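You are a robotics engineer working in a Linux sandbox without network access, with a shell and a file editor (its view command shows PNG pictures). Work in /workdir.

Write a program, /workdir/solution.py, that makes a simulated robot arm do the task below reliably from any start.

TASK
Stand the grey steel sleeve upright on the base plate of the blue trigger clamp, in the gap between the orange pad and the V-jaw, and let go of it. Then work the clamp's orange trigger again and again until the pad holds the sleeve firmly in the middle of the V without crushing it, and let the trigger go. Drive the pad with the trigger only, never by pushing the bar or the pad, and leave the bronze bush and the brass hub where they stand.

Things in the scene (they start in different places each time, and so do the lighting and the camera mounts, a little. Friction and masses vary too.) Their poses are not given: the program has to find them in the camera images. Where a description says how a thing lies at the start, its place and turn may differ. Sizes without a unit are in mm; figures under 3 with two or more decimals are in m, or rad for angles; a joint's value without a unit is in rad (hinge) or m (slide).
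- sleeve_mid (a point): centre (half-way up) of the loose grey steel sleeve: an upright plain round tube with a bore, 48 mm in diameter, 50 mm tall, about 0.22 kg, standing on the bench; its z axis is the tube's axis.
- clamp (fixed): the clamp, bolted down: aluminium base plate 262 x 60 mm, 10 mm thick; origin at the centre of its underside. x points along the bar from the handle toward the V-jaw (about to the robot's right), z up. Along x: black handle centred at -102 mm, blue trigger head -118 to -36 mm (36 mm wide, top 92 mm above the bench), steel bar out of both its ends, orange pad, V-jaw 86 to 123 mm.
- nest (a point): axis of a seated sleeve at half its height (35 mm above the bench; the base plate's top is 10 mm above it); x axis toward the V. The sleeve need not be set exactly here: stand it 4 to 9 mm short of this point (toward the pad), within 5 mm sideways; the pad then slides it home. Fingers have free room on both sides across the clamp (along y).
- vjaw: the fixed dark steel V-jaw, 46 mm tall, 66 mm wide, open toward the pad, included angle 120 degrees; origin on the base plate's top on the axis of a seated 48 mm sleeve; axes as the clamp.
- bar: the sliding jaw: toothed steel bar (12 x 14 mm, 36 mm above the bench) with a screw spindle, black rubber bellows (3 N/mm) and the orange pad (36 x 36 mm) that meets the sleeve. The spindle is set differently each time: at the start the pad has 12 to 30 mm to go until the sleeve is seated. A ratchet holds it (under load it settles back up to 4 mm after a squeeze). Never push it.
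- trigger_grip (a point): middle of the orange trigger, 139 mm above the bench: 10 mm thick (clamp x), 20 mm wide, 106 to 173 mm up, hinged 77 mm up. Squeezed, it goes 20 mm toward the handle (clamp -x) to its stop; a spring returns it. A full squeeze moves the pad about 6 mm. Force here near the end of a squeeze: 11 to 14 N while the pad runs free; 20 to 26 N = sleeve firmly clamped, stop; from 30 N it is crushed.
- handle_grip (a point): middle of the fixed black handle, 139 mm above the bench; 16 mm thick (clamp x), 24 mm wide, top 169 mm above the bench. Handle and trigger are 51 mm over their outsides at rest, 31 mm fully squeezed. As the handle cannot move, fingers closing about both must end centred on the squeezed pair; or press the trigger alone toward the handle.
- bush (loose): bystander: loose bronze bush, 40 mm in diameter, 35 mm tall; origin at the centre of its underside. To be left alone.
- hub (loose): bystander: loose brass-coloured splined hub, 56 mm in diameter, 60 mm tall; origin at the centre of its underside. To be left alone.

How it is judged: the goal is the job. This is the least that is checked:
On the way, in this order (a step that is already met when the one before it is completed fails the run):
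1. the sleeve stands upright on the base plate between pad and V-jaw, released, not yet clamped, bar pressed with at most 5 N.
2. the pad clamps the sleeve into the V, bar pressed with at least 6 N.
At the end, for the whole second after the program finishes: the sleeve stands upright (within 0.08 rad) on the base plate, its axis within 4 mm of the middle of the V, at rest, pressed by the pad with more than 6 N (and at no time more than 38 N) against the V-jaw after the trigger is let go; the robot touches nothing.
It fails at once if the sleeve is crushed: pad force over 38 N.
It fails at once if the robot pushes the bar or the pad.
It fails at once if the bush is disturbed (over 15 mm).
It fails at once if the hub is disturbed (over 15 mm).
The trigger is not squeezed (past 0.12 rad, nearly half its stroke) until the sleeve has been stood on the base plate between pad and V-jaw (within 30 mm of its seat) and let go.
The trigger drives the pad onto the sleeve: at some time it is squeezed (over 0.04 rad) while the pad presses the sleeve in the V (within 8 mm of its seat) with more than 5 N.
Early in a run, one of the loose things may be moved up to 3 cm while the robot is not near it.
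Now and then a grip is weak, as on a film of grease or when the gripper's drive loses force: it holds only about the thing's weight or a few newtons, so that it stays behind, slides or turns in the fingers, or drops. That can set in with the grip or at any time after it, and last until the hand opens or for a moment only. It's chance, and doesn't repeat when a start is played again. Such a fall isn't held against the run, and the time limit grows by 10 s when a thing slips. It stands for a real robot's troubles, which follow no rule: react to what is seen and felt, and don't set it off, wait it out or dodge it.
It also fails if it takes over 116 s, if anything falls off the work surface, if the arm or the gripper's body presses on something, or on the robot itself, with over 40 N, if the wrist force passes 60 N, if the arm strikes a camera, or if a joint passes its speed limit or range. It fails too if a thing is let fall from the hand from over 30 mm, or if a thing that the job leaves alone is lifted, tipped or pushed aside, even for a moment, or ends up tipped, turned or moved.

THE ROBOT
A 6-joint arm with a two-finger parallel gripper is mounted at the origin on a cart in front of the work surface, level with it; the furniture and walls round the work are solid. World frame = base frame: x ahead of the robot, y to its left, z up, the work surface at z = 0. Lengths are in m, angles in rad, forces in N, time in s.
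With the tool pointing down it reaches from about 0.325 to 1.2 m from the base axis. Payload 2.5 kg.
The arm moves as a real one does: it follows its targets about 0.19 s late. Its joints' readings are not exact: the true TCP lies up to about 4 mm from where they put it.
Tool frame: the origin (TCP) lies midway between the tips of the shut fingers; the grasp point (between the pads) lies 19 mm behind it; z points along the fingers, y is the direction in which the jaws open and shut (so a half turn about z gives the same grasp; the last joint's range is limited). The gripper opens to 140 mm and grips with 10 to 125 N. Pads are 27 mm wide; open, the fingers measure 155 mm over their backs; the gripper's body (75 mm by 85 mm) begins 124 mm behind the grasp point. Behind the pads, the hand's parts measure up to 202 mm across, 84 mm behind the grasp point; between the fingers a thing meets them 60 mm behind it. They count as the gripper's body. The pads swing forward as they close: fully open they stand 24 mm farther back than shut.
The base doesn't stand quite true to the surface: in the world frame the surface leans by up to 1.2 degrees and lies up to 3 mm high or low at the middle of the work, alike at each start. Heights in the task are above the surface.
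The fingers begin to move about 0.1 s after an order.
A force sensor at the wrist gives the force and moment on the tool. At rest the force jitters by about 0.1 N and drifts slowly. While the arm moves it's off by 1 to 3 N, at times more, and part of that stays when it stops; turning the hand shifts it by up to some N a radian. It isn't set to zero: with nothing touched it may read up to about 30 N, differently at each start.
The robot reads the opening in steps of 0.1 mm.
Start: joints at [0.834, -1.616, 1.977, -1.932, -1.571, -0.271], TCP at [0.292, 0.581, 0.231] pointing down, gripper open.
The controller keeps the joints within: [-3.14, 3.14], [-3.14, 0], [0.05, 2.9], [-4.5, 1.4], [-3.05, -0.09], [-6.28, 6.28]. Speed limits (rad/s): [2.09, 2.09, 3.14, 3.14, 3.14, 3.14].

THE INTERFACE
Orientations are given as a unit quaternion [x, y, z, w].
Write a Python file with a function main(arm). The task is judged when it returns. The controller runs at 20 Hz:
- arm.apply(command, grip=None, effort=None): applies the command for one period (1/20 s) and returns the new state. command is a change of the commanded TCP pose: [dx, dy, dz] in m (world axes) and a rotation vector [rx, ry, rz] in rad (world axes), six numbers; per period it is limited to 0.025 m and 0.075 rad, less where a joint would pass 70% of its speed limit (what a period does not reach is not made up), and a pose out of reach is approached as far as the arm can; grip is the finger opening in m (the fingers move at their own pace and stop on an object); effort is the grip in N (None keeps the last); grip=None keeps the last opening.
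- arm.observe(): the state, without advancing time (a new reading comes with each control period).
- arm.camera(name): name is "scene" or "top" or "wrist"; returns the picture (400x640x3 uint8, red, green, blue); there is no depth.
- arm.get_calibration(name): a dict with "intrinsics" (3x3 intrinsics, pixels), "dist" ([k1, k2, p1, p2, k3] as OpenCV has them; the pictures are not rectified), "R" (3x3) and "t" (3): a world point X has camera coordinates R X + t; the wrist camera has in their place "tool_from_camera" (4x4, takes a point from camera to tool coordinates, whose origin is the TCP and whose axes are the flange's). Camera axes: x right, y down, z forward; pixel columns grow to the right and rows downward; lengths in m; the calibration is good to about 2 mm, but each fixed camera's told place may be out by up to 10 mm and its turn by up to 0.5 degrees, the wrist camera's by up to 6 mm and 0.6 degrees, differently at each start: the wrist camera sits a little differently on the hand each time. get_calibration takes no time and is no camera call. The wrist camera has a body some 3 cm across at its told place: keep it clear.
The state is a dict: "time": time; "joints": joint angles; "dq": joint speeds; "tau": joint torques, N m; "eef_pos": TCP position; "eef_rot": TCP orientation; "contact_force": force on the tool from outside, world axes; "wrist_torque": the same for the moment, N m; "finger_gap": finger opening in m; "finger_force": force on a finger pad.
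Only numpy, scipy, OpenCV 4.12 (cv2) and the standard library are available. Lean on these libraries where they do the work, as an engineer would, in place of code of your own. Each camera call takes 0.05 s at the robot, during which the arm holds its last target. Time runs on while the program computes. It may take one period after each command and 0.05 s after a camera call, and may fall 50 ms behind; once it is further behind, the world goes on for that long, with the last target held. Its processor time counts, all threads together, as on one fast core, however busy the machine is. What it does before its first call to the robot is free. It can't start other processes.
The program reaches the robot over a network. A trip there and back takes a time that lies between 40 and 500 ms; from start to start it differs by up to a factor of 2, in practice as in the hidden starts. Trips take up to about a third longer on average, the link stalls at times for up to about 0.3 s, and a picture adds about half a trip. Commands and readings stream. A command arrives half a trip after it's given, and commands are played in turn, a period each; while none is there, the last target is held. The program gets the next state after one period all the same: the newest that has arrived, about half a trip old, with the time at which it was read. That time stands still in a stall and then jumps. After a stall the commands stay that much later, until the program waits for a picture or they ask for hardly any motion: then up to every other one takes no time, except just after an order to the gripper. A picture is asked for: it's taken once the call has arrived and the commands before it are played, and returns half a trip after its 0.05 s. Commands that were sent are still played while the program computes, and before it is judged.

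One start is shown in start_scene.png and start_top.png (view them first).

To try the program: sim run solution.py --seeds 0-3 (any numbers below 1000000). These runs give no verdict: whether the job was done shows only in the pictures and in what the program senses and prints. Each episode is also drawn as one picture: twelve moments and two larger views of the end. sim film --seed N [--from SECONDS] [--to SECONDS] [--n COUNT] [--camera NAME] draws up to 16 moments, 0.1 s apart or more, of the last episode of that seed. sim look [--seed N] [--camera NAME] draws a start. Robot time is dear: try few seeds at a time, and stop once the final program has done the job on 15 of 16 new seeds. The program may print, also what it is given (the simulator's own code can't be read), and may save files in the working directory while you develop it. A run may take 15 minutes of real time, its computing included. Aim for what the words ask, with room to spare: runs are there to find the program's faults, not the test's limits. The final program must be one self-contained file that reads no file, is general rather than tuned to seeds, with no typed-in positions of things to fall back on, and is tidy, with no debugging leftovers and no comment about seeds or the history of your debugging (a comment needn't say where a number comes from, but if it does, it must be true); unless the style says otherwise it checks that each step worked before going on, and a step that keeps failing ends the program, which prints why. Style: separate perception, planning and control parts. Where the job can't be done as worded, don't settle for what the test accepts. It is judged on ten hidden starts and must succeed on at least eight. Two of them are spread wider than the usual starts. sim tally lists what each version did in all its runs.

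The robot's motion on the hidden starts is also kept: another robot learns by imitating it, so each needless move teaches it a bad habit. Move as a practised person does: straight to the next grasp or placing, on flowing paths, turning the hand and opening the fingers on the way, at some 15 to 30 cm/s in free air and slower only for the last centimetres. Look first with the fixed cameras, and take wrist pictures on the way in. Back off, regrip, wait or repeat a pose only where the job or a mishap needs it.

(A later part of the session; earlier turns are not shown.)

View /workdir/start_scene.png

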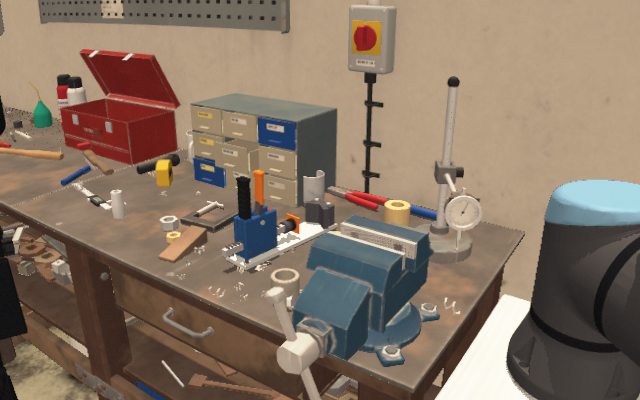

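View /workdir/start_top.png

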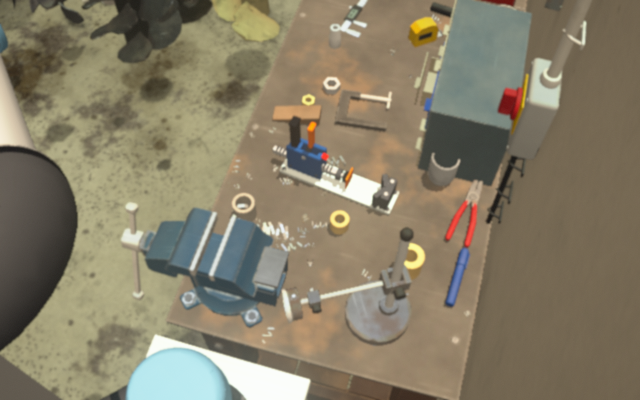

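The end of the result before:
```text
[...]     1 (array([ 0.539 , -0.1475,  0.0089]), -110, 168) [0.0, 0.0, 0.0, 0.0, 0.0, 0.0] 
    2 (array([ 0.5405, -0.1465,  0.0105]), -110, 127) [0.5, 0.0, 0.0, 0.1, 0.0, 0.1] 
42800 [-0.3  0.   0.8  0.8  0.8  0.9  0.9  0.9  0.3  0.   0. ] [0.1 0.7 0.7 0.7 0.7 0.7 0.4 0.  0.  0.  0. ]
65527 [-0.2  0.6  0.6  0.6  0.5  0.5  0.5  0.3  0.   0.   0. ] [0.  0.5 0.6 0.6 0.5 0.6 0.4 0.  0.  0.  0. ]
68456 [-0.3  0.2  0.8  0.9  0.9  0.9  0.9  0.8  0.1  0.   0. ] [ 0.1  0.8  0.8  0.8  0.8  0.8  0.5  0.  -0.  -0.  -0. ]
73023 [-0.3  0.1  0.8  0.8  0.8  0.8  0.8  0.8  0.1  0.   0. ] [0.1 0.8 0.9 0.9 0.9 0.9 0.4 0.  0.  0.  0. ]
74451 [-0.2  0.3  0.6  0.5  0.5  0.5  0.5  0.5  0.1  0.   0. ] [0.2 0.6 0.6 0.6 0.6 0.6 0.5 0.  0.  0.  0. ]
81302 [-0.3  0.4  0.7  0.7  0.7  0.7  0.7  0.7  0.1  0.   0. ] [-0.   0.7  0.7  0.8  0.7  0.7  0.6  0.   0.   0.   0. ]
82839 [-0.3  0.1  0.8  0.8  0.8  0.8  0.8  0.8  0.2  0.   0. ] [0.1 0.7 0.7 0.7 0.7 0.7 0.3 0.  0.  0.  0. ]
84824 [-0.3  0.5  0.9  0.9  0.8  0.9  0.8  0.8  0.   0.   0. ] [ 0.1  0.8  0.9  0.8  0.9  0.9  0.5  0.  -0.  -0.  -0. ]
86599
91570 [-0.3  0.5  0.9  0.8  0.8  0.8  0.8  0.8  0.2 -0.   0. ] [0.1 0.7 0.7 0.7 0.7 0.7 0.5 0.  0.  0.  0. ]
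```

```bash
cd /workdir; cat -n solution.py | sed -n 1,480p
```

```bash
cd /workdir; cat -n solution.py | sed -n 481,1000p; cat dev/rec.py dev/ed.py
```

```text
     1	"""Stand the steel sleeve in the trigger clamp, then pump the trigger until the sleeve is held firmly.
     2	
     3	Perception  finds the clamp and the loose parts in the top and wrist pictures.
     4	Planning    picks a grasp and flowing, collision-free paths.
     5	Control     streams the paths and works the fingers by feel.
     6	Job         runs the steps in order and checks each one.
     7	
     8	Lengths are in m, angles in rad, forces in N.
     9	"""
    10	from copy import copy
    11	from dataclasses import dataclass, replace
    12	from itertools import product
    13	
    14	import cv2
    15	import numpy as np
    16	from scipy.interpolate import BPoly
    17	from scipy.ndimage import gaussian_filter1d, uniform_filter1d
    18	from scipy.optimize import least_squares
    19	from scipy.spatial.transform import Rotation
    20	
    21	cv2.setNumThreads(1)
    22	
    23	MM = 1e-3
    24	PERIOD = 0.05
    25	UP = np.array([0.0, 0.0, 1.0])
    26	
    27	
    28	class JobError(Exception):
    29	    """A step failed for good; the message says why."""
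    30	
    31	
    32	# ======================================================================================
    33	# Shapes
    34	# ======================================================================================
    35	
    36	SLEEVE_RADIUS, SLEEVE_HEIGHT = 24 * MM, 50 * MM
    37	RIM_INNER, RIM_OUTER = 16.65 * MM, 23.65 * MM       # the light top face, as it shows in the pictures
    38	HUB_RADIUS, HUB_HEIGHT = 28 * MM, 60 * MM
    39	BUSH_RADIUS, BUSH_HEIGHT = 20 * MM, 35 * MM
    40	
    41	
    42	def circle(count):
    43	    """Points round the level unit circle."""
    44	    angles = np.arange(count) * 2 * np.pi / count
    45	    return np.c_[np.cos(angles), np.sin(angles), np.zeros(count)]
    46	
    47	
    48	def tube_points(base, radius, height):
    49	    """Points round both ends of an upright tube."""
    50	    return base + np.vstack([radius * circle(16), radius * circle(16) + height * UP])
    51	
    52	
    53	def box(x, y, z):
    54	    """The eight corners of a box whose extents are given in mm."""
    55	    return np.array(list(product(x, y, z)), float) * MM
    56	
    57	
    58	def prism(outline, z):
    59	    """The corners of an upright prism given in mm."""
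    60	    return np.array([(x, y, h) for x, y in outline for h in z], float) * MM
    61	
    62	
    63	# The clamp, in its own frame: from its description and from wrist pictures.
    64	PLATE_TOP = 10 * MM
    65	NEST_X = 74.6 * MM
    66	TRIGGER_FACE_X = -59 * MM
    67	TRIGGER_GRIP_Z = 139 * MM
    68	HINGE_X, HINGE_Z = -76 * MM, 77 * MM
    69	PLATE = box((-131.5, 131.5), (-30.3, 30.3), (0, 10))
    70	HEAD = box((-116, -37.5), (-17, 17), (14, 93))
    71	HANDLE = box((-111, -93), (-13, 13), (91, 170))
    72	TRIGGER = box((-69.5, -60), (-9, 9), (109, 174))
    73	RELEASE_TAB = box((-40.6, -27), (-7, 7), (82.5, 86.5))
    74	BAR = box((-150, 41), (-11, 11), (25, 47))
    75	PAD_RANGE = box((18, 41), (-18, 18), (18, 54))
    76	JAW_WINGS = [prism([(103.2, 0), (87.6, 27 * s), (97, 32 * s), (115, 0)], (10, 56)) for s in (-1, 1)]
    77	JAW_BACK = box((105, 123), (-28, 28), (10, 61))
    78	
    79	BENCH_SLOPE = np.array([0.002, -0.009])     # rise along x and y, measured by touching the base plate down
    80	BENCH_LEVEL = -2 * MM                       # its height, carried on to the robot's base
    81	
    82	
    83	def on_bench(place):
    84	    return np.r_[place[:2], BENCH_LEVEL + BENCH_SLOPE @ place[:2]]
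    85	
    86	
    87	# The hand.
    88	FULL_OPENING = 0.14
    89	FINGER_LINK = 0.1
    90	PAD_HALF_WIDTH = 12.8 * MM
    91	
    92	
    93	def tip_setback(opening):
    94	    """How far behind the TCP the finger tips stand at this opening."""
    95	    swing = np.maximum(np.asarray(opening) / 2 - 4 * MM, 0.0)
    96	    return FINGER_LINK - np.sqrt(FINGER_LINK ** 2 - swing ** 2)
    97	
    98	
    99	def hand_rotation(heading, lean=0.0):
   100	    """Tool pointing down with its x axis (the camera's side) at `heading`, leaning to that side."""
   101	    angles = np.stack(np.broadcast_arrays(heading, lean, np.pi), axis=-1)
   102	    return Rotation.from_euler("ZYX", angles)
   103	
   104	
   105	@dataclass(frozen=True)
   106	class Pose:
   107	    """A hand pose with its opening. The heading is not wrapped, so that it follows the last joint."""
   108	    position: np.ndarray
   109	    heading: float
   110	    lean: float
   111	    opening: float
   112	
   113	    @property
   114	    def rotation(self):
   115	        return hand_rotation(self.heading, self.lean)
   116	
   117	    def raised(self, height):
   118	        return replace(self, position=self.position + height * UP)
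   119	
   120	
   121	@dataclass(frozen=True)
   122	class Clamp:
   123	    """The clamp's pose in the world."""
   124	    origin: np.ndarray
   125	    yaw: float
   126	    tilt: tuple = (0.0, 0.0)
   127	
   128	    @property
   129	    def rotation(self):
   130	        return Rotation.from_euler("ZYX", [self.yaw, *self.tilt])
   131	
   132	    def to_world(self, points):
   133	        return self.rotation.apply(points) + self.origin
   134	
   135	    def to_local(self, points):
   136	        return (points - self.origin) @ self.rotation.as_matrix()
   137	
   138	    def covers(self, places):
   139	        """Whether these x, y places are over the base plate or closer to it than a sleeve can stand."""
   140	        local = self.to_local(np.insert(places, 2, 0.0, axis=-1))
   141	        return np.all(np.abs(local[..., :2]) < PLATE[-1, :2] + SLEEVE_RADIUS / 2, axis=-1)
   142	
   143	
   144	# ======================================================================================
   145	# Perception
   146	# ======================================================================================
   147	
   148	REACHED_BENCH = ((0.30, 0.82), (-0.40, 0.13))   # x and y range that the pictures are searched over
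   149	NOMINAL_CLAMP_YAW = -np.pi / 2                  # "about to the robot's right"
   150	
   151	
   152	class View:
   153	    """A picture with its camera's pose, and the colour measures that tell the parts apart."""
   154	
   155	    def __init__(self, picture, calibration, rotation, translation, shows_hand=False):
   156	        self.intrinsics = np.asarray(calibration["intrinsics"], float)
   157	        self.distortion = np.asarray(calibration["dist"], float)
   158	        self.rotation, self.translation = np.asarray(rotation, float), np.asarray(translation, float)
   159	        self.eye = -self.rotation.T @ self.translation
   160	        red, green, blue = cv2.split(cv2.GaussianBlur(picture.astype(np.float32), (0, 0), 0.6))
   161	        total = red + green + blue + 30
   162	        self.light = np.log(total)
   163	        self.grey = total / 765
   164	        self.blue = (blue - (red + green) / 2) / total
   165	        self.orange = (red - (green + blue) / 2) / total
   166	        yellow = (green - blue - 0.5 * np.abs(red - green)) / total
   167	        yellow -= np.median(yellow[100:300, 220:420])
   168	        self.brass = np.clip((yellow - 0.025) / 0.025, 0, 1) * (self.orange < 0.3)
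   169	        self.hidden = np.zeros_like(total)
   170	        if shows_hand:      # the black hand fills the middle of the picture's lower edge
   171	            dark = total < np.median(total[-8:, 280:380]) + 40
   172	            self.hidden = cv2.dilate(dark.astype(np.float32), np.ones((3, 3)))
   173	
   174	    def without(self, points):
   175	        """The same view with the outline of these world points hidden."""
   176	        other = copy(self)
   177	        other.hidden = cv2.fillConvexPoly(self.hidden.copy(), cv2.convexHull(self.project(points).astype(np.int32)), 1)
   178	        return other
   179	
   180	    def project(self, points):
   181	        seen = np.asarray(points, float).reshape(-1, 3) @ self.rotation.T + self.translation
   182	        seen[:, 2] = np.maximum(seen[:, 2], 0.02)
   183	        zero = np.zeros(3)
   184	        return cv2.projectPoints(seen, zero, zero, self.intrinsics, self.distortion)[0][:, 0]
   185	
   186	    def sample(self, channel, pixels):
   187	        """A channel's values at a 2-D array of pixels; NaN off the picture and on the hand."""
   188	        pixels = pixels.astype(np.float32)
   189	        values = cv2.remap(channel, pixels, None, cv2.INTER_LINEAR)
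   190	        hidden = cv2.remap(self.hidden, pixels, None, cv2.INTER_NEAREST, borderValue=1)
   191	        return np.where(hidden > 0, np.nan, values)
   192	
   193	    def level_pixels(self, grid, height):
   194	        """The pixel of each cell of a level grid at this height."""
   195	        cell_to_world = [[0, grid.step, grid.x], [grid.step, 0, grid.y], [0, 0, height]]
   196	        homography = self.rotation @ cell_to_world + np.outer(self.translation, UP)
   197	        return cv2.initUndistortRectifyMap(self.intrinsics, self.distortion, np.linalg.inv(homography),
   198	                                           np.eye(3), grid.shape[::-1], cv2.CV_32FC2)[0]
   199	
   200	
   201	class Grid:
   202	    """A level grid over an area (rows along x, columns along y), with a border to shift templates in."""
   203	
   204	    def __init__(self, area, step, border):
   205	        (x0, x1), (y0, y1) = area
   206	        self.step, self.border = step, int(border / step) + 2
   207	        self.x, self.y = x0 - self.border * step, y0 - self.border * step
   208	        self.inner = (int((x1 - x0) / step) + 1, int((y1 - y0) / step) + 1)
   209	        self.shape = tuple(n + 2 * self.border for n in self.inner)
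   210	
   211	    def shifted(self, values, dx, dy):
   212	        row, column = self.border + round(dx / self.step), self.border + round(dy / self.step)
   213	        return values[row:row + self.inner[0], column:column + self.inner[1]]
   214	
   215	    def places(self):
   216	        """The x and y of the inner cells."""
   217	        return (np.moveaxis(np.indices(self.inner), 0, -1) + self.border) * self.step + [self.x, self.y]
   218	
   219	    def best(self, scores):
   220	        cell = np.unravel_index(np.argmax(scores), self.inner)
   221	        return (np.array(cell) + self.border) * self.step + [self.x, self.y], float(scores[cell])
   222	
   223	
   224	def area_around(point, reach):
   225	    return [(c - reach, c + reach) for c in point[:2]]
   226	
   227	
   228	def search_clamp(view, near=None):
   229	    """Match a coarse colour template of the clamp. Returns its pose and a score up to about 1."""
   230	    if near is None:
   231	        grid, yaws = Grid(REACHED_BENCH, 4 * MM, 0.14), NOMINAL_CLAMP_YAW + np.radians(np.arange(-66, 67, 3))
   232	    else:
   233	        grid, yaws = Grid(area_around(near.origin, 0.036), 2 * MM, 0.14), near.yaw + np.radians(np.arange(-8, 9, 1))
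   234	    blue, orange = np.clip(view.blue / 0.2, 0, 1), np.clip((view.orange - 0.15) / 0.2, 0, 1)
   235	    light = np.clip((view.light - np.median(view.light[100:300])) / 0.5, -1, 1)
   236	    outline = [(x, y) for x in range(-30, 90, 20) for y in (-1, 1)]
   237	    template = [    # channel, height in mm, weight, usual value (stands in where unseen), places in mm
   238	        (blue, 40, 0.15, 0.8, [(x, y) for x in (-110, -77, -44) for y in (-12, 12)]),
   239	        (blue, 80, 0.10, 0.7, [(x, y) for x in (-110, -77, -48) for y in (-14, 14)]),
   240	        (orange, 85, 0.16, 0.4, [(-38, 0), (-30, 0)]),
   241	        (orange, 125, 0.08, 0.8, [(-64, -4), (-64, 4)]),
   242	        (orange, 165, 0.08, 0.8, [(-64, -4), (-64, 4)]),
   243	        (light, 10, 0.30, 0.6, [(x, 24 * y) for x, y in outline]),
   244	        (light, 10, -0.20, 0.0, [(x, 40 * y) for x, y in outline]),
   245	        (light, 45, -0.15, -0.6, [(x, y) for x in (106, 118) for y in (-20, 0, 20)]),
   246	    ]
   247	    layers = [weight / len(places) * np.nan_to_num(view.sample(channel, view.level_pixels(grid, z * MM)), nan=usual)
   248	              for channel, z, weight, usual, places in template]
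   249	    best = (None, -np.inf)
   250	    for yaw in yaws:
   251	        turn = Rotation.from_euler("z", yaw).as_matrix()[:2, :2]
   252	        scores = np.zeros(grid.inner, np.float32)
   253	        for layer, (*_, places) in zip(layers, template):
   254	            for offset in np.array(places) @ turn.T * MM:
   255	                scores += grid.shifted(layer, *offset)
   256	        place, score = grid.best(scores)
   257	        if score > best[1]:
   258	            best = (Clamp(on_bench(place), yaw), score)
   259	    return best
   260	
   261	
   262	def search_sleeve(view, area=REACHED_BENCH, plate=None, excluded=None):
   263	    """Match the light top rim of a sleeve standing on the bench, or on the plate at height `plate`.
   264	
   265	    `excluded` tells for an array of places where not to look. Returns the centre of the
   266	    sleeve's underside and a score up to 1.
   267	    """
   268	    radii = (RIM_INNER - 3 * MM, (RIM_INNER + RIM_OUTER) / 2, RIM_OUTER + 4 * MM)
   269	    grid, base = Grid(area, 1.5 * MM, radii[-1]), 0.0 if plate is None else plate
   270	    pixels = view.level_pixels(grid, base + SLEEVE_HEIGHT)
   271	    light, steel = view.sample(view.light, pixels), 1 - view.sample(view.brass, pixels)
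   272	    scores = np.zeros(grid.inner, np.float32)
   273	    for direction in circle(24)[:, :2]:
   274	        inside, rim, outside = (grid.shifted(light, *(r * direction)) for r in radii)
   275	        against_ground = rim - outside if plate is None else np.abs(rim - outside)   # the plate is light
   276	        contrast = np.clip(np.minimum(rim - inside, against_ground) / 0.15, -0.3, 1)
   277	        scores += np.nan_to_num(contrast * grid.shifted(steel, *(radii[1] * direction))) / 24
   278	    if excluded is not None:
   279	        scores[excluded(grid.places())] = -1
   280	    place, score = grid.best(scores)
   281	    return (on_bench(place) if plate is None else np.r_[place, plate]), score
   282	
   283	
   284	def search_brass(view):
   285	    """Where the hub and the bush stand, as far as they are in view."""
   286	    grid = Grid(REACHED_BENCH, 2 * MM, HUB_RADIUS)
   287	    brass, found = view.brass.copy(), []
   288	    for radius, height in ((HUB_RADIUS, HUB_HEIGHT), (BUSH_RADIUS, BUSH_HEIGHT), (BUSH_RADIUS, BUSH_HEIGHT)):
   289	        ends = sum(np.nan_to_num(view.sample(brass, view.level_pixels(grid, h))) for h in (0.0, height)) / 2
   290	        disc = cv2.getStructuringElement(cv2.MORPH_ELLIPSE, (round(2 * radius / grid.step) + 1,) * 2)
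   291	        place, share = grid.best(grid.shifted(cv2.filter2D(ends, -1, disc / disc.sum()), 0, 0))
   292	        if share > 0.35:
   293	            found.append(on_bench(place))
   294	            outline = view.project(tube_points(found[-1], radius + 6 * MM, height))
   295	            cv2.fillConvexPoly(brass, cv2.convexHull(outline.astype(np.int32)), 0)
   296	    return found
   297	
   298	
   299	def find_steps(view, channel, pixels, normals, reach, least):
   300	    """Along each outward normal, find where the channel falls most steeply.
   301	
   302	    Returns the edge pixels and which of them were found with a fall of `least` per pixel.
   303	    """
   304	    offsets = np.arange(-reach - 1, reach + 1.25, 0.5)
   305	    profiles = view.sample(channel, pixels[:, None] + offsets[:, None] * normals[:, None])
   306	    fall = np.nan_to_num(profiles[:, :-2] - profiles[:, 2:], nan=np.inf)
   307	    clear = np.isfinite(fall).all(axis=1)
   308	    fall[~clear] = 0
   309	    peak = np.argmax(fall[:, 1:-1], axis=1) + 1
   310	    before, at, after = (fall[np.arange(len(fall)), peak + i] for i in (-1, 0, 1))
   311	    found = clear & (at > least) & (at >= before) & (at >= after)
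   312	    shift = offsets[peak + 1] + 0.25 * (after - before) / np.maximum(2 * at - before - after, 1e-6)
   313	    return pixels + shift[:, None] * normals, found
   314	
   315	
   316	def fit_edges(measure, project, start, spread, reaches):
   317	    """Fit model parameters to picture edges, with `start` +- `spread` as the prior.
   318	
   319	    measure(parameters, reach) gives model points, their edge pixels and normals;
   320	    project(parameters, points) gives the points' pixels. Returns the parameters and
   321	    the number of edge points that agree with them.
   322	    """
   323	    start, spread = np.asarray(start, float), np.asarray(spread, float)
   324	    scaled, agreeing = np.zeros(len(start)), 0
   325	    for reach in reaches:
   326	        points, edges, normals = measure(start + scaled * spread, reach)
   327	        if len(points) < 8:
   328	            return start, 0
   329	
   330	        def misses(values):
   331	            return np.sum((project(start + values * spread, points) - edges) * normals, axis=1)
   332	
   333	        def residuals(values, scale=max(reach / 3, 0.7)):   # a Cauchy loss on the edges, not on the prior
   334	            miss = misses(values)
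   335	            return np.r_[np.sign(miss) * scale * np.sqrt(np.log1p((miss / scale) ** 2)), values]
   336	
   337	        scaled = least_squares(residuals, scaled, max_nfev=6).x
   338	        agreeing = int(np.sum(np.abs(misses(scaled)) < 1.2))
   339	    return start + scaled * spread, agreeing
   340	
   341	
   342	def outline_points(view, corners, to_world, spacing=4.0):
   343	    """Points along a convex part's outline in the picture, their outward normals, and the outline."""
   344	    pixels = view.project(to_world(corners))
   345	    hull = cv2.convexHull(pixels.astype(np.float32), returnPoints=False).ravel()
   346	    points, normals = [np.empty((0, 3))], [np.empty((0, 2))]
   347	    for a, b in zip(hull, np.roll(hull, -1)):
   348	        along = pixels[b] - pixels[a]
   349	        length = np.linalg.norm(along)
   350	        count = min(int(length / spacing), 60)
   351	        if count > 1:
   352	            points.append(np.linspace(corners[a], corners[b], count + 2)[1:-1])
   353	            normals.append(np.tile([along[1] / length, -along[0] / length], (count, 1)))
   354	    return np.vstack(points), np.vstack(normals), pixels[hull]
   355	
   356	
   357	def fit_clamp(view, guess):
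   358	    """Refine the clamp's pose on its outlines. Returns it with the number of edge points that agree."""
   359	    dark = -view.grey
   360	    parts = [   # highest first: corners, the channel that falls at the outline, least fall
   361	        (HANDLE, None, 0), (TRIGGER, view.orange, 0.05), (RELEASE_TAB, view.orange, 0.1), (HEAD, view.blue, 0.03),
   362	        (JAW_WINGS[0], dark, 0.06), (JAW_WINGS[1], dark, 0.06), (JAW_BACK, None, 0), (PAD_RANGE, None, 0),
   363	        (BAR, None, 0), (PLATE[1::2], view.grey, 0.05)]
   364	
   365	    def clamp_of(values):
   366	        return Clamp(values[:3], values[3], tuple(values[4:]))
   367	
   368	    def measure(values, reach):
   369	        clamp = clamp_of(values)
   370	        cover = np.zeros(view.grey.shape, np.uint8)
   371	        matches = []
   372	        for corners, channel, least in parts:
   373	            points, normals, outline = outline_points(view, corners, clamp.to_world)
   374	            if channel is not None and len(points):
   375	                pixels = view.project(clamp.to_world(points))
   376	                edges, found = find_steps(view, channel, pixels, normals, reach, least)
   377	                beside = (pixels[:, None] + np.array([[-2], [2]]) * normals[:, None]).astype(np.float32)
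   378	                found &= ~cv2.remap(cover, beside, None, cv2.INTER_NEAREST).any(axis=1)
   379	                if channel is dark:     # the jaw is sharp only where the light plate lies behind it
   380	                    found &= (points[:, 0] < 105 * MM) & (np.abs(points[:, 1]) < 26 * MM)
   381	                matches.append((points[found], edges[found], normals[found]))
   382	            cv2.fillConvexPoly(cover, np.round(outline).astype(np.int32), 1)
   383	        return [np.concatenate(column) for column in zip(*matches)]
   384	
   385	    along, across = Rotation.from_euler("z", -guess.yaw).apply([*BENCH_SLOPE, 0])[:2]
   386	    values, agreeing = fit_edges(measure, lambda v, points: view.project(clamp_of(v).to_world(points)),
   387	                                 [*on_bench(guess.origin), guess.yaw, -along, across],
   388	                                 [0.01, 0.01, 0.001, 0.05, 0.004, 0.004], (6, 3, 2))
   389	    return clamp_of(values), agreeing
   390	
   391	
   392	def locate_clamp(view, known):
   393	    """The clamp's exact pose in a wrist view, given a rough one; None if the view does not confirm one."""
   394	    fits = [fit_clamp(view, guess) for guess in (search_clamp(view, known)[0], known)]
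   395	    for clamp, agreeing in sorted(fits, key=lambda fit: -fit[1]):
   396	        # The long edges agree anywhere along the bar; the red release tab shows the place there.
   397	        probes = clamp.to_world(np.array([(-38, 0, 86), (-30, 0, 86), (-23, 0, 86)]) * MM)
   398	        rear, front, beyond = view.sample(view.orange, view.project(probes)[None])[0]
   399	        if agreeing >= 60 and rear - beyond > 0.3 and front - beyond > 0.3:
   400	            return clamp
   401	    return None
   402	
   403	
   404	def fit_sleeve(view, base, tilt_axis=None):
   405	    """Refine a sleeve's pose on the two edges of its top rim.
   406	
   407	    A held sleeve may have slid, and turned about `tilt_axis`. Returns the centre of
   408	    its underside and the share of the rim in view that agrees.
   409	    """
   410	    ring = circle(48)
   411	    held = tilt_axis is not None
   412	
   413	    def turn(values):
   414	        return Rotation.from_rotvec(values[3] * (tilt_axis if held else UP))
   415	
   416	    def project(values, points):
   417	        return view.project(turn(values).apply(points) + values[:3])
   418	
   419	    def measure(values, reach):
   420	        matches = []
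   421	        for radius, outward in ((RIM_OUTER, 1), (RIM_INNER, -1)):
   422	            pixels = project(values, radius * ring)
   423	            along = np.roll(pixels, 1, axis=0) - np.roll(pixels, -1, axis=0)
   424	            normals = np.c_[along[:, 1], -along[:, 0]] / np.linalg.norm(along, axis=1)[:, None]
   425	            normals *= outward * np.sign(normals[0] @ (pixels[0] - pixels.mean(axis=0)))
   426	            edges, found = find_steps(view, view.grey, pixels, normals, reach, 0.013)
   427	            matches.append((radius * ring[found], edges[found], normals[found]))
   428	        return [np.concatenate(column) for column in zip(*matches)]
   429	
   430	    spread = [0.01, 0.01, 0.01, 0.05] if held else [0.01, 0.01, 0.0003, 0.003]
   431	    values, agreeing = fit_edges(measure, project, [*(base + SLEEVE_HEIGHT * UP), 0.0], spread, (4, 2.5, 2))
   432	    rim = np.vstack([project(values, radius * ring) for radius in (RIM_INNER, RIM_OUTER)])
   433	    in_view = np.isfinite(view.sample(view.grey, rim[None])).sum()
   434	    return values[:3] - turn(values).apply(SLEEVE_HEIGHT * UP), agreeing / max(in_view, len(ring))
   435	
   436	
   437	def wrist_view(picture, calibration, mount, tool_rotation, tool_position, shows_hand=True):
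   438	    rotation = (tool_rotation.as_matrix() @ mount[:3, :3]).T
   439	    eye = tool_rotation.apply(mount[:3, 3]) + tool_position
   440	    return View(picture, calibration, rotation, -rotation @ eye, shows_hand)
   441	
   442	
   443	def calibrate_mount(picture, calibration, opening):
   444	    """Correct the wrist camera's told mount so that the finger tips appear where they are.
   445	
   446	    Returns the mount, or None if the tips are not made out.
   447	    """
   448	    told = np.asarray(calibration["tool_from_camera"], float)
   449	    view = wrist_view(picture, calibration, told, Rotation.identity(), np.zeros(3), shows_hand=False)
   450	    shifts = np.array(list(product(range(-22, 23), repeat=2)))
   451	    points, normals, rough = [], [], []
   452	    for side in (-1, 1):    # the tip's edge on the pad's face, and its end edge on the camera's side
   453	        y, z = side * (opening / 2 + 0.3 * MM), -tip_setback(opening)
   454	        tip = np.array([(x, y, z) for x in np.linspace(-9, 9, 8) * MM]
   455	                       + [(PAD_HALF_WIDTH, y + side * d, z) for d in np.linspace(1.5, 4.5, 6) * MM])
   456	        pixels = view.project(tip)
   457	        outward = view.project(tip + ([(0, -side * MM, 0)] * 8 + [(MM, 0, 0)] * 6)) - pixels
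   458	        outward /= np.linalg.norm(outward, axis=1)[:, None]
   459	        shifted = pixels + shifts[:, None]
   460	        contrast = view.sample(view.light, shifted + 1.5 * outward) - view.sample(view.light, shifted - 1.5 * outward)
   461	        points.append(tip)
   462	        normals.append(outward)
   463	        rough.append(shifted[np.argmax(np.nansum(contrast, axis=1))])
   464	    points, normals, rough = np.vstack(points), np.vstack(normals), np.vstack(rough)
   465	
   466	    def project(values, at):
   467	        return view.project(Rotation.from_rotvec(values[3:]).inv().apply(at - told[:3, 3] - values[:3]) + told[:3, 3])
   468	
   469	    def measure(_, reach):
   470	        edges, found = find_steps(view, -view.grey, rough, normals, reach, 0.015)
   471	        return points[found], edges[found], normals[found]
   472	
   473	    shift = least_squares(lambda t: (project(np.r_[t, 0, 0, 0], points) - rough).ravel(), np.zeros(3)).x
   474	    values, agreeing = fit_edges(measure, project, [*shift, 0, 0, 0], [0.004] * 3 + [0.005] * 3, (3,))
   475	    if agreeing < 0.8 * len(points):
   476	        return None
   477	    mount = told.copy()
   478	    mount[:3, :3] = Rotation.from_rotvec(values[3:]).as_matrix() @ told[:3, :3]
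   479	    mount[:3, 3] += values[:3]
   480	    return mount
```

```text
   481	
   482	
   483	# ======================================================================================
   484	# Planning
   485	# ======================================================================================
   486	
   487	# Keep-out boxes round the work cell's fixed furniture (x, y and z extents in mm, world frame).
   488	FURNITURE = [
   489	    box((230, 372), (15, 150), (0, 165)),           # vise jaws
   490	    box((255, 345), (-55, 265), (0, 125)),          # vise body
   491	    box((290, 345), (235, 265), (0, 160)),          # vise lever
   492	    box((307, 335), (-281, -253), (0, 351)),        # dial stand: column
   493	    box((190, 345), (-300, -75), (0, 200)),         # dial stand: arm and dial
   494	    box((250, 375), (-315, -190), (0, 32)),         # dial stand: foot
   495	    box((665, 1000), (-440, -255), (0, 215)),       # drawer cabinet
   496	    box((760, 900), (-260, -190), (0, 145)),        # its open drawers
   497	    box((625, 670), (-350, -278), (0, 82)),         # half shell beside it
   498	    box((0, 1200), (-600, -425), (0, 1000)),        # wall
   499	]
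   500	# The arm's links.
   501	SIDE_OFFSET, WRIST_OFFSET, WRIST_TO_TCP, WRIST_RADIUS = 0.174, 0.12, 0.36, 0.05
   502	SHOULDER_HEIGHT, SHOULDER_OUT, SHOULDER_RADIUS = 0.181, 0.206, 0.078
   503	CAMERA_IN_TOOL = np.array([0.075, -0.009, -0.225])
   504	
   505	GRASP_POINT_BACK = 19 * MM
   506	# Height of the grasp point over the sleeve's underside, lean of the hand, and cost. The high
   507	# and leaning grasps keep the arm off tall furniture.
   508	GRASP_STYLES = [(39 * MM, 0.0, 0.0), (49 * MM, 0.0, 0.3),
   509	                (47 * MM, 0.14, 1.0), (47 * MM, 0.21, 1.3), (47 * MM, 0.28, 1.6)]
   510	APPROACH_OPENING, RELEASE_OPENING = 76 * MM, 62 * MM
   511	CLOSE_LOOK_HEIGHT = 0.078       # TCP height for the last picture before the grasp
   512	CARRY_HEIGHT = 0.07             # above the placing
   513	PLACE_X = NEST_X - 6.5 * MM
   514	SQUEEZE_CENTRE_X = -99 * MM
   515	TRIGGER_APPROACH_OPENING = 112 * MM
   516	MARGIN, ARM_MARGIN = 25 * MM, 15 * MM     # clearances that paths and grasps aim for
   517	
   518	SPEED, ACCELERATION, TURN_RATE = 0.28, 0.7, 1.25
   519	
   520	
   521	class Obstacles:
   522	    """Upright boxes and cylinders, with signed distances to them."""
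   523	
   524	    def __init__(self, clamp, brass_parts, sleeve=None, doubt=0.0):
   525	        """`doubt` grows the shapes of things whose place is only roughly known."""
   526	        clamp_parts = (PLATE, HEAD, HANDLE, TRIGGER, RELEASE_TAB, BAR, PAD_RANGE, np.vstack(JAW_WINGS), JAW_BACK)
   527	        shapes = [(part.mean(axis=0), np.ptp(part, axis=0) / 2, 0.0, 0.0) for part in FURNITURE]
   528	        shapes += [(clamp.to_world((part.min(axis=0) + part.max(axis=0)) / 2),
   529	                    np.ptp(part, axis=0) / 2 + [doubt, doubt, 0], clamp.yaw, 0.0) for part in clamp_parts]
   530	        tubes = [(base, HUB_RADIUS + 3 * MM, HUB_HEIGHT) for base in brass_parts]
   531	        if sleeve is not None:
   532	            tubes.append((sleeve, SLEEVE_RADIUS, SLEEVE_HEIGHT))
   533	        shapes += [(base + height / 2 * UP, height / 2 * UP, 0.0, radius) for base, radius, height in tubes]
   534	        self.centres, self.halves, yaws, self.radii = (np.array(c, np.float32) for c in zip(*shapes))
   535	        self.cos, self.sin = np.cos(yaws), np.sin(yaws)
   536	
   537	    def distance(self, points):
   538	        x, y, z = (points[..., i, None].astype(np.float32) - self.centres[:, i] for i in range(3))
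   539	        along = np.maximum(np.abs(self.cos * x + self.sin * y) - self.halves[:, 0], 0)
   540	        across = np.maximum(np.abs(self.cos * y - self.sin * x) - self.halves[:, 1], 0)
   541	        level, above = np.hypot(along, across) - self.radii, z - self.halves[:, 2]
   542	        outside = np.hypot(np.maximum(level, 0), np.maximum(above, 0))
   543	        return (outside + np.minimum(np.maximum(level, above), 0)).min(axis=-1)
   544	
   545	
   546	def hand_spheres(openings, held=None):
   547	    """Spheres in the tool frame that cover the hand, its camera and a held sleeve.
   548	
   549	    Returns their centres for each opening, and their radii.
   550	    """
   551	    # x, y, z and radius in mm, and the share of a finger's travel that the sphere makes
   552	    finger = [(x, 5, z, 7, 1) for x in (-8, 8) for z in (-6, -26)]
   553	    finger += [(0, 8, -52, 16, 1), (0, 13, -80, 20, 1), (0, 30, -115, 22, 0.5), (0, 45, -160, 24, 0)]
   554	    spheres = [(x, side * y, z, r, side * share) for x, y, z, r, share in finger for side in (-1, 1)]
   555	    spheres += [(0, 0, -z, 47, 0) for z in (180, 225, 270, 315)] + [(*CAMERA_IN_TOOL / MM, 26, 0)]
   556	    if held is not None:
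   557	        spheres += [(*point, 5, 0) for point in (held + (SLEEVE_RADIUS - 3 * MM) * circle(8) - 4 * MM * UP) / MM]
   558	    spheres = np.array(spheres)
   559	    centres = np.tile(spheres[:, :3] * MM, (len(openings), 1, 1))
   560	    centres[..., 1] += np.outer(openings / 2, spheres[:, 4])
   561	    centres[..., 2] -= np.outer(tip_setback(openings), np.abs(spheres[:, 4]))
   562	    return centres, spheres[:, 3] * MM
   563	
   564	
   565	def arm_spheres(positions, tool_axes):
   566	    """Spheres along the arm's wrist links and on its shoulder, for these TCP places and tool z axes."""
   567	    centre = positions - WRIST_TO_TCP * tool_axes
   568	    reach = np.hypot(centre[:, 0], centre[:, 1])
   569	    pan = np.arctan2(centre[:, 1], centre[:, 0]) - np.arcsin(np.minimum(SIDE_OFFSET / reach, 1))
   570	    left = np.c_[-np.sin(pan), np.cos(pan), 0 * pan]
   571	    outward = np.cross(tool_axes, left)
   572	    outward /= np.linalg.norm(outward, axis=1)[:, None]
   573	    steps = [(b, 0.0) for b in (0.0, 0.06)] + [(WRIST_OFFSET, r) for r in np.linspace(-0.02, 0.16, 6)]
   574	    wrist = [centre - back * outward - right * left for back, right in steps]
   575	    shoulder = SHOULDER_HEIGHT * UP + SHOULDER_OUT * left
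   576	    return np.stack(wrist + [shoulder], axis=1), np.array([WRIST_RADIUS] * len(wrist) + [SHOULDER_RADIUS])
   577	
   578	
   579	def clearance(obstacles, waypoints, held=None):
   580	    """The least distances from the hand, and from the arm, to the obstacles at each waypoint."""
   581	    flat = waypoints.reshape(-1, 6)
   582	    rotations = hand_rotation(flat[:, 3], flat[:, 4]).as_matrix()
   583	    centres, radii = hand_spheres(flat[:, 5], held)
   584	    hand = obstacles.distance(flat[:, None, :3] + centres @ rotations.transpose(0, 2, 1)) - radii
   585	    centres, radii = arm_spheres(flat[:, :3], rotations[:, :, 2])
   586	    arm = obstacles.distance(centres) - radii
   587	    return [gaps.min(axis=1).reshape(waypoints.shape[:-1]) for gaps in (hand, arm)]
   588	
   589	
   590	def crowding(gaps, margin):
   591	    """A cost that is 0 at the wanted margin and rises steeply near touching."""
   592	    return (np.maximum(margin - gaps, 0) / margin) ** 2 + 10 * np.maximum(4 * MM - gaps, 0) / margin
   593	
   594	
   595	def waypoint(pose):
   596	    return np.r_[pose.position, pose.heading, pose.lean, pose.opening]
   597	
   598	
   599	def grasp_pose(sleeve, heading, height, lean):
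   600	    tool_axis = hand_rotation(heading, lean).apply(UP)
   601	    return Pose(sleeve + height * UP + GRASP_POINT_BACK * tool_axis, heading, lean, APPROACH_OPENING)
   602	
   603	
   604	def place_heading(clamp):
   605	    """Jaws across the clamp, camera on the handle's side."""
   606	    return clamp.yaw + np.pi
   607	
   608	
   609	def place_point(clamp):
   610	    return clamp.to_world([PLACE_X, 0, PLATE_TOP])
   611	
   612	
   613	def place_pose(clamp, held, lean):
   614	    """The pose that stands the held sleeve (its underside's centre in the tool frame) in the gap."""
   615	    heading = place_heading(clamp)
   616	    return Pose(place_point(clamp) - hand_rotation(heading, lean).apply(held), heading, lean, 2 * SLEEVE_RADIUS)
   617	
   618	
   619	def trigger_pose(clamp):
   620	    """Jaws along the bar, round handle and trigger, finger tips at the middle of the trigger."""
   621	    return Pose(clamp.to_world([SQUEEZE_CENTRE_X, 0, TRIGGER_GRIP_Z - 2 * MM]),
   622	                place_heading(clamp) - np.pi / 2, 0.0, TRIGGER_APPROACH_OPENING)
   623	
   624	
   625	def overview_pose(clamp):
   626	    """High over the near side of the clamp, from where the wrist camera sees the clamp and all round it."""
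   627	    return Pose(clamp.to_world([0, -0.08, 0.25]), place_heading(clamp) - np.pi / 4, 0.0, FULL_OPENING)
   628	
   629	
   630	class TriggerLever:
   631	    """The trigger as a lever that one finger tip turns, with the hand at rest at `position`."""
   632	
   633	    def __init__(self, clamp, position):
   634	        self.clamp = clamp
   635	        self.centre, _, self.height = clamp.to_local(position)
   636	
   637	    def opening(self, angle):
   638	        """The opening at which the finger tip has turned the trigger by `angle`."""
   639	        face = HINGE_X + (TRIGGER_FACE_X - HINGE_X) / np.cos(angle) - (self.height - HINGE_Z) * np.tan(angle)
   640	        return 2 * (face - self.centre)
   641	
   642	    def grip_force(self, gap, force):
   643	        """The force at the middle of the trigger that has the same moment as the finger tip's."""
   644	        along, _, upward = self.clamp.rotation.inv().apply(force)
   645	        tip_x, tip_z = self.centre + gap / 2, self.height + tip_setback(gap)
   646	        return (along * (tip_z - HINGE_Z) - upward * (tip_x - HINGE_X)) / (TRIGGER_GRIP_Z - HINGE_Z)
   647	
   648	
   649	def choose_grasp(obstacles, sleeve, clamp, current_heading):
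   650	    """The grasp with room for the hand and the arm, here and at the clamp, and the least turning."""
   651	    headings = place_heading(clamp) + np.radians(np.arange(-135, 136, 7.5))
   652	    way_down = np.outer([0.0, 0.03, 0.06, 0.11], [0, 0, 1, 0, 0, 0])
   653	    turning = (np.abs(headings - current_heading) + np.abs(headings - place_heading(clamp))) / 2
   654	    options = []
   655	    for height, lean, awkwardness in GRASP_STYLES:
   656	        grasps = [grasp_pose(sleeve, heading, height, lean) for heading in headings]
   657	        hand, arm = clearance(obstacles, np.array([waypoint(g) for g in grasps])[:, None] + way_down)
   658	        hand, arm = hand.min(axis=1), arm.min(axis=1)
   659	        place = grasp_pose(place_point(clamp), place_heading(clamp), height, lean)
   660	        arm_at_clamp = clearance(obstacles, waypoint(place))[1]
   661	        tightness = crowding(hand, MARGIN) + crowding(arm, ARM_MARGIN) + crowding(arm_at_clamp, ARM_MARGIN)
   662	        options += zip(6 * tightness + turning + awkwardness, hand, grasps)
   663	    _, gap, grasp = min(options, key=lambda option: option[0])
   664	    if gap < -5 * MM:
   665	        raise JobError("there is no room for the hand round the sleeve")
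   666	    return grasp
   667	
   668	
   669	def arch(start, goal, top, bow, count):
   670	    """Waypoints of a curve that rises from `start`, crosses at about height `top`, bowed
   671	    sideways by `bow`, and comes down on `goal`. The hand turns while it crosses."""
   672	    a, b = waypoint(start), waypoint(goal)
   673	    controls = np.array([a, a, a, b, b, b])
   674	    controls[1:5, 2] = (a[2] + top) / 2, top, top, (b[2] + top) / 2
   675	    across = np.array([a[1] - b[1], b[0] - a[0]])
   676	    controls[2:4, :2] += bow * across / max(np.linalg.norm(across), 0.05)
   677	    return BPoly(controls[:, None], [0, 1])(np.linspace(0, 1, count))
   678	
   679	
   680	def path_steps(waypoints):
   681	    """The length of each step along a path, with turning counted at its time's worth."""
   682	    weights = [1, 1, 1, SPEED / TURN_RATE, SPEED / TURN_RATE, 0]
   683	    return np.linalg.norm(np.diff(waypoints, axis=-2) * weights, axis=-1)
   684	
   685	
   686	def plan_path(obstacles, start, goal, held=None):
   687	    """The shortest arch from `start` to `goal` that keeps its distance."""
   688	    level = max(start.position[2], goal.position[2])
   689	    best = (np.inf, None)
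   690	    for bow in (0.0, 0.07, -0.07, 0.14, -0.14):
   691	        shapes = [(level + rise, bow) for rise in (0.0, 0.025, 0.05, 0.08, 0.11, 0.15, 0.2, 0.26)]
   692	        curves = np.array([arch(start, goal, *shape, 33) for shape in shapes])
   693	        steps = path_steps(curves)
   694	        lengths = steps.sum(axis=1) + 0.2 * abs(bow)
   695	        for shape, curve, step, length in zip(shapes, curves, steps, lengths):
   696	            if length < best[0]:
   697	                hand, arm = clearance(obstacles, curve[1:], held)
   698	                cost = length + 10 * step @ (crowding(hand, MARGIN) + crowding(arm, ARM_MARGIN))
   699	                best = min(best, (cost, shape))
   700	    return arch(start, goal, *best[1], 200)
   701	
   702	
   703	def straight_path(start, goal):
   704	    return np.linspace(waypoint(start), waypoint(goal), 200)
   705	
   706	
   707	def lowering_path(start, goal):
   708	    """Straight down into a narrow gap, with the sideways correction made in the first fifth."""
   709	    waypoints = straight_path(start, goal)
   710	    share = np.minimum(np.linspace(0, 5, len(waypoints)), 1)[:, None]
   711	    waypoints[:, :2] = start.position[:2] + (3 - 2 * share) * share ** 2 * (goal.position - start.position)[:2]
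   712	    return waypoints
   713	
   714	
   715	def time_path(waypoints, soft_landing=False):
   716	    """One pose for each control period along a path, starting and stopping smoothly."""
   717	    along = np.r_[0, np.cumsum(path_steps(waypoints) + 1e-9)]
   718	    marks = np.linspace(0, along[-1], 300)
   719	    middle = (marks[1:] + marks[:-1]) / 2
   720	    left = along[-1] - middle
   721	    places = np.stack([np.interp(marks, along, column) for column in waypoints.T[:3]], axis=1)
   722	    bend = np.linalg.norm(np.gradient(np.diff(places, axis=0), axis=0), axis=1) / marks[1] ** 2
   723	    limit = np.minimum(SPEED, np.sqrt(ACCELERATION / (gaussian_filter1d(bend, 4) + 1e-6)))
   724	    if soft_landing:
   725	        limit = np.minimum(limit, 0.025 + 3.0 * left)
   726	    reachable = np.min(limit ** 2 + 2 * ACCELERATION * np.abs(middle - middle[:, None]), axis=1)
   727	    speed = np.sqrt(np.minimum(reachable, 2 * ACCELERATION * np.minimum(middle, left)))
   728	    times = np.r_[0, np.cumsum(np.diff(marks) / speed)]
   729	    ticks = np.arange(0, times[-1] + 2 * PERIOD, PERIOD)
   730	    reached = uniform_filter1d(np.interp(ticks, times, marks), 3, mode="nearest")
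   731	    reached[-1] = along[-1]
   732	    rows = np.stack([np.interp(reached, along, column) for column in waypoints.T], axis=1)
   733	    return [Pose(row[:3], *row[3:]) for row in rows]
   734	
   735	
   736	# ======================================================================================
   737	# Control
   738	# ======================================================================================
   739	
   740	GRIP_EFFORT, SQUEEZE_EFFORT = 20.0, 14.0
   741	HELD_GAPS = (43 * MM, 51 * MM)
   742	TOUCH_FORCE = 4.0
   743	
   744	
   745	class Robot:
   746	    """The arm and the gripper, with the commanded pose kept track of."""
   747	
   748	    def __init__(self, arm):
   749	        self.arm = arm
   750	        self.state = arm.observe()
   751	        side = Rotation.from_quat(self.state["eef_rot"]).apply([1, 0, 0])
   752	        self.pose = Pose(np.array(self.state["eef_pos"]), np.arctan2(side[1], side[0]), 0.0, self.gap)
   753	
   754	    @property
   755	    def gap(self):
   756	        return self.state["finger_gap"]
   757	
   758	    @property
   759	    def force(self):
   760	        return np.array(self.state["contact_force"])
   761	
   762	    def step(self, pose=None, effort=None):
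   763	        """One control period, toward a new pose if one is given."""
   764	        pose = pose or self.pose
   765	        command = np.r_[pose.position - self.pose.position, (pose.rotation * self.pose.rotation.inv()).as_rotvec()]
   766	        grip = pose.opening if abs(pose.opening - self.pose.opening) > 1e-7 else None
   767	        self.state = self.arm.apply(command, grip=grip, effort=effort)
   768	        self.pose = pose
   769	
   770	    def set_opening(self, opening, effort=None):
   771	        self.step(replace(self.pose, opening=opening), effort)
   772	
   773	    def hold(self, seconds):
   774	        for _ in range(round(seconds / PERIOD)):
   775	            self.step()
   776	
   777	    def wait_for(self, condition, seconds):
   778	        for _ in range(round(seconds / PERIOD)):
   779	            if condition():
   780	                return True
   781	            self.step()
   782	        return condition()
   783	
   784	    def follow(self, poses, abort=None):
   785	        """Stream the poses. False if `abort` came true on the way."""
   786	        for pose in poses:
   787	            self.step(pose)
   788	            if abort is not None and abort():
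   789	                return False
   790	        return True
   791	
   792	    def picture(self, name):
   793	        picture = self.arm.camera(name)
   794	        self.state = self.arm.observe()
   795	        return picture
   796	
   797	    def grip_sleeve(self):
   798	        """Close the fingers; True once they press firmly on something of the sleeve's size."""
   799	        def firm():
   800	            return HELD_GAPS[0] < self.gap < HELD_GAPS[1] and self.state["finger_force"] > GRIP_EFFORT / 2
   801	
   802	        self.set_opening(30 * MM, GRIP_EFFORT)
   803	        self.wait_for(lambda: self.gap < HELD_GAPS[1], 2.0)
   804	        self.wait_for(lambda: firm() or self.lost_sleeve(), 0.5)
   805	        self.pose = replace(self.pose, opening=2 * SLEEVE_RADIUS)
   806	        return firm()
   807	
   808	    def lost_sleeve(self):
   809	        return self.gap < HELD_GAPS[0]
   810	
   811	    def set_down(self, poses):
   812	        """Follow the poses down, creeping on if need be, until the sleeve is borne. False if it is lost."""
   813	        hanging, landing = self.force[2], poses[-1]
   814	
   815	        def ended():
   816	            low = self.state["eef_pos"][2] < landing.position[2] + 8 * MM   # higher up, the sensor is less sure
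   817	            return self.force[2] - hanging > (TOUCH_FORCE if low else 3 * TOUCH_FORCE) or self.lost_sleeve()
   818	
   819	        creep = [landing.raised(-depth) for depth in np.arange(0, 4 * MM, 4 * MM * PERIOD)]
   820	        self.follow(poses + [landing] * 12 + creep, abort=ended)
   821	        return not self.lost_sleeve()
   822	
   823	    def open_to(self, opening):
   824	        self.set_opening(opening)
   825	        if not self.wait_for(lambda: self.gap > opening - 8 * MM, 2.0):
   826	            raise JobError("the fingers do not open")
   827	
   828	    def squeeze(self, released, pressed):
   829	        """Close from one opening to the other, feel the force once the fingers are still, and open again.
   830	
   831	        Returns the gap that was reached and the wrist force there.
   832	        """
   833	        seen = []
   834	        for opening in np.linspace(released, pressed, 11):
   835	            self.set_opening(opening, SQUEEZE_EFFORT)
   836	            seen.append(self.state)
   837	        patience = self.state["time"] + 1.5
   838	        while True:
   839	            self.step()
   840	            seen.append(self.state)
   841	            now = self.state["time"]
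   842	            last = [state for state in seen if state["time"] > now - 0.17]
   843	            gaps = [state["finger_gap"] for state in last]
   844	            still = now - last[0]["time"] > 0.08 and np.ptp(gaps) < 0.3 * MM
   845	            began = max(state["finger_gap"] for state in seen) > self.gap + 5 * MM
   846	            if (began and still and self.gap < pressed + 1.5 * MM) or now > patience:
   847	                break
   848	        self.set_opening(released)
   849	        return np.mean(gaps), np.mean([state["contact_force"] for state in last], axis=0)
   850	
   851	
   852	# ======================================================================================
   853	# Job
   854	# ======================================================================================
   855	
   856	ATTEMPTS = 4
   857	MOST_SQUEEZES = 16
   858	# Trigger angles: a long squeeze stops just short of the end stop and moves the pad 4 mm; a feeling
   859	# squeeze only takes up the load.
   860	LONG_SQUEEZE, FEELING_SQUEEZE = 0.305, 0.15
   861	PAD_PER_TRIGGER = 2.9       # pad force for each N by which the still trigger's force exceeds its free run's
   862	PAD_PER_SQUEEZE, PAD_PER_ANGLE = 12.0, 65.0     # pad force gained by a long squeeze, and per rad of a squeeze
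   863	FIRM_PAD_FORCE, AIMED_PAD_FORCE = 17.0, 22.5    # at the end of a squeeze
   864	
   865	
   866	class Job:
   867	    """The steps of the task, and what is known about the scene."""
   868	
   869	    def __init__(self, arm):
   870	        self.robot = Robot(arm)
   871	        self.wrist_calibration = arm.get_calibration("wrist")
   872	        self.top_calibration = arm.get_calibration("top")
   873	        self.mount = None
   874	        self.clamp = None
   875	        self.clamp_doubt = 20 * MM      # until the wrist camera has seen the clamp
   876	        self.sleeve = None              # centre of its underside, while it stands at a known place
   877	        self.brass_parts = []
   878	
   879	    def run(self):
   880	        self.survey()
   881	        slipped = False
   882	        for _ in range(ATTEMPTS):
   883	            picked = self.pick_sleeve(look_first=slipped)
   884	            slipped = picked and not self.place_sleeve()
   885	            if picked and not slipped and self.reach_trigger():
   886	                break
   887	        else:
   888	            raise JobError(f"the sleeve is not in the clamp after {ATTEMPTS} attempts")
   889	        self.pump_trigger()
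   890	        self.leave()
   891	
   892	    # Looking ---------------------------------------------------------------------------
   893	
   894	    def survey(self):
   895	        """Find everything roughly from above, and calibrate the wrist camera on the open fingers."""
   896	        robot, top = self.robot, self.top_calibration
   897	        for _ in range(ATTEMPTS):
   898	            view = View(robot.picture("top"), top, top["R"], top["t"])
   899	            self.clamp, score = search_clamp(view)
   900	            self.mount = calibrate_mount(robot.picture("wrist"), self.wrist_calibration, robot.gap)
   901	            if score > 0.35 and self.mount is not None:
   902	                break
   903	        else:
   904	            raise JobError("the finger tips are not made out" if self.mount is None else "the clamp is not found")
   905	        sleeve, score = search_sleeve(view, excluded=self.clamp.covers)
   906	        self.sleeve = sleeve if score > 0.45 else None
   907	        self.brass_parts = search_brass(view)
   908	
   909	    def look(self, sleeve=None):
   910	        """Take a wrist picture and refine the clamp's pose in it; a `sleeve` may hide part of the clamp."""
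   911	        robot = self.robot
   912	        robot.hold(0.3)
   913	        picture = robot.picture("wrist")
   914	        view = wrist_view(picture, self.wrist_calibration, self.mount,
   915	                          Rotation.from_quat(robot.state["eef_rot"]), robot.state["eef_pos"])
   916	        around = view if sleeve is None else view.without(tube_points(sleeve, SLEEVE_RADIUS + 2 * MM, SLEEVE_HEIGHT))
   917	        clamp = locate_clamp(around, self.clamp)
   918	        print('DBG look', None if clamp is None else clamp.to_world([NEST_X, 0, .01]))
   919	        if clamp is not None:
   920	            self.clamp, self.clamp_doubt = clamp, 0.0
   921	        return view
   922	
   923	    def find_sleeve(self, view):
   924	        """Update the sleeve's place from a wrist view: near where it was, or else anywhere."""
   925	        gap = place_point(self.clamp)
   926	        searches = [(REACHED_BENCH, None, 0.55), (area_around(gap, 0.025), gap[2], 0.5)]
   927	        if self.sleeve is not None:
   928	            plate = gap[2] if self.clamp.covers(self.sleeve[:2]) else None
   929	            searches.insert(0, (area_around(self.sleeve, 0.06 if plate is None else 0.025), plate, 0.33))
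   930	        self.sleeve = None
   931	        for area, plate, least in searches:
   932	            place, score = search_sleeve(view, area, plate, self.clamp.covers if plate is None else None)
   933	            if score > least:
   934	                place, share = fit_sleeve(view, place)
   935	                print('DBG find', place, round(score, 2), round(share, 2))
   936	                if share > 0.45:
   937	                    self.sleeve = place
   938	                    return
   939	
   940	    def find_brass(self, view):
   941	        seen = [part for part in search_brass(view) if not self.clamp.covers(part[:2])]
   942	        unseen = [part for part in self.brass_parts if all(np.linalg.norm(part - new) > 0.05 for new in seen)]
   943	        self.brass_parts = seen + unseen
   944	
   945	    # Moving ----------------------------------------------------------------------------
   946	
   947	    def move(self, goal, held=None, soft_landing=False):
   948	        """Go to a pose round the obstacles. False if a held sleeve is lost on the way."""
   949	        robot = self.robot
   950	        obstacles = Obstacles(self.clamp, self.brass_parts, self.sleeve, self.clamp_doubt)
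   951	        poses = time_path(plan_path(obstacles, robot.pose, goal, held), soft_landing)
   952	        return robot.follow(poses, abort=None if held is None else robot.lost_sleeve)
   953	
   954	    def grasp(self):
   955	        return choose_grasp(Obstacles(self.clamp, self.brass_parts), self.sleeve, self.clamp, self.robot.pose.heading)
   956	
   957	    def viewpoint(self):
   958	        """Just above the grasp; or high up, while the sleeve or the room for the hand is in doubt."""
   959	        if self.sleeve is not None:
   960	            grasp = self.grasp()
   961	            close = grasp.raised(CLOSE_LOOK_HEIGHT - grasp.position[2])
   962	            hand_gap, _ = clearance(Obstacles(self.clamp, [], doubt=self.clamp_doubt), waypoint(close))
   963	            if not self.clamp_doubt or hand_gap > 4 * MM:
   964	                return close
   965	        return overview_pose(self.clamp)
   966	
   967	    def inspect_sleeve(self):
   968	        """Look from where the hand is. True if the sleeve is seen close enough below to go for it."""
   969	        view = self.look()
   970	        self.find_sleeve(view)
   971	        self.find_brass(view)
   972	        return self.sleeve is not None and np.linalg.norm(self.sleeve - self.robot.pose.position) < 0.125
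   973	
   974	    def pick_sleeve(self, look_first):
   975	        """Come in over the sleeve, look at it from close by, and grasp it."""
   976	        robot = self.robot
   977	        if not (look_first and self.inspect_sleeve()):
   978	            for _ in range(ATTEMPTS):
   979	                self.move(self.viewpoint())
   980	                if self.inspect_sleeve():
   981	                    break
   982	            else:
   983	                raise JobError("no upright sleeve is to be seen")
   984	        self.move(self.grasp(), soft_landing=True)
   985	        for _ in range(2):
   986	            if robot.grip_sleeve():
   987	                return True
   988	            print("The grip did not take.")
   989	            missed = robot.lost_sleeve()
   990	            robot.open_to(APPROACH_OPENING)
   991	            if missed:
   992	                break
   993	        return False
   994	
   995	    def place_sleeve(self):
   996	        """Carry the sleeve over the gap, line it up by one picture, stand it on the plate and let go."""
   997	        robot = self.robot
   998	        picked_at, self.sleeve = self.sleeve, None
   999	        held = robot.pose.rotation.inv().apply(picked_at - robot.pose.position)
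  1000	        if self.move(place_pose(self.clamp, held, robot.pose.lean).raised(CARRY_HEIGHT), held):

class _Rec:
    def __init__(s,arm): s.a=arm;s.log=[];s.pics=[];s.cal={n:arm.get_calibration(n) for n in('scene','top','wrist')}
    def apply(s,c,grip=None,effort=None):
        st=s.a.apply(c,grip=grip,effort=effort);s.log.append((c,grip,effort,st));return st
    def observe(s): return s.a.observe()
    def get_calibration(s,n): return s.a.get_calibration(n)
    def camera(s,n):
        im=s.a.camera(n);s.pics.append((n,im,s.a.observe(),len(s.log)));return im
_main=main
def main(arm):
    import pickle
    np.set_printoptions(precision=4,suppress=True,linewidth=150)
    r=_Rec(arm)
    try:_main(r)
    finally:
        key='%05d'%(int(r.pics[0][1].astype(np.int64).sum())%100000)
        pickle.dump(dict(log=r.log,pics=r.pics,cal=r.cal),open('/workdir/data/r_%s.pkl'%key,'wb'));print('rec',key)
s=open('../solution.py').read()
def rep(a,b):
    global s
    assert a in s,a
    s=s.replace(a,b)
def between(a,b,new):
    global s
    i=s.index(a);j=s.index(b,i);s=s[:i]+new+s[j:]
def save(): open('../solution.py','w').write(s)
```

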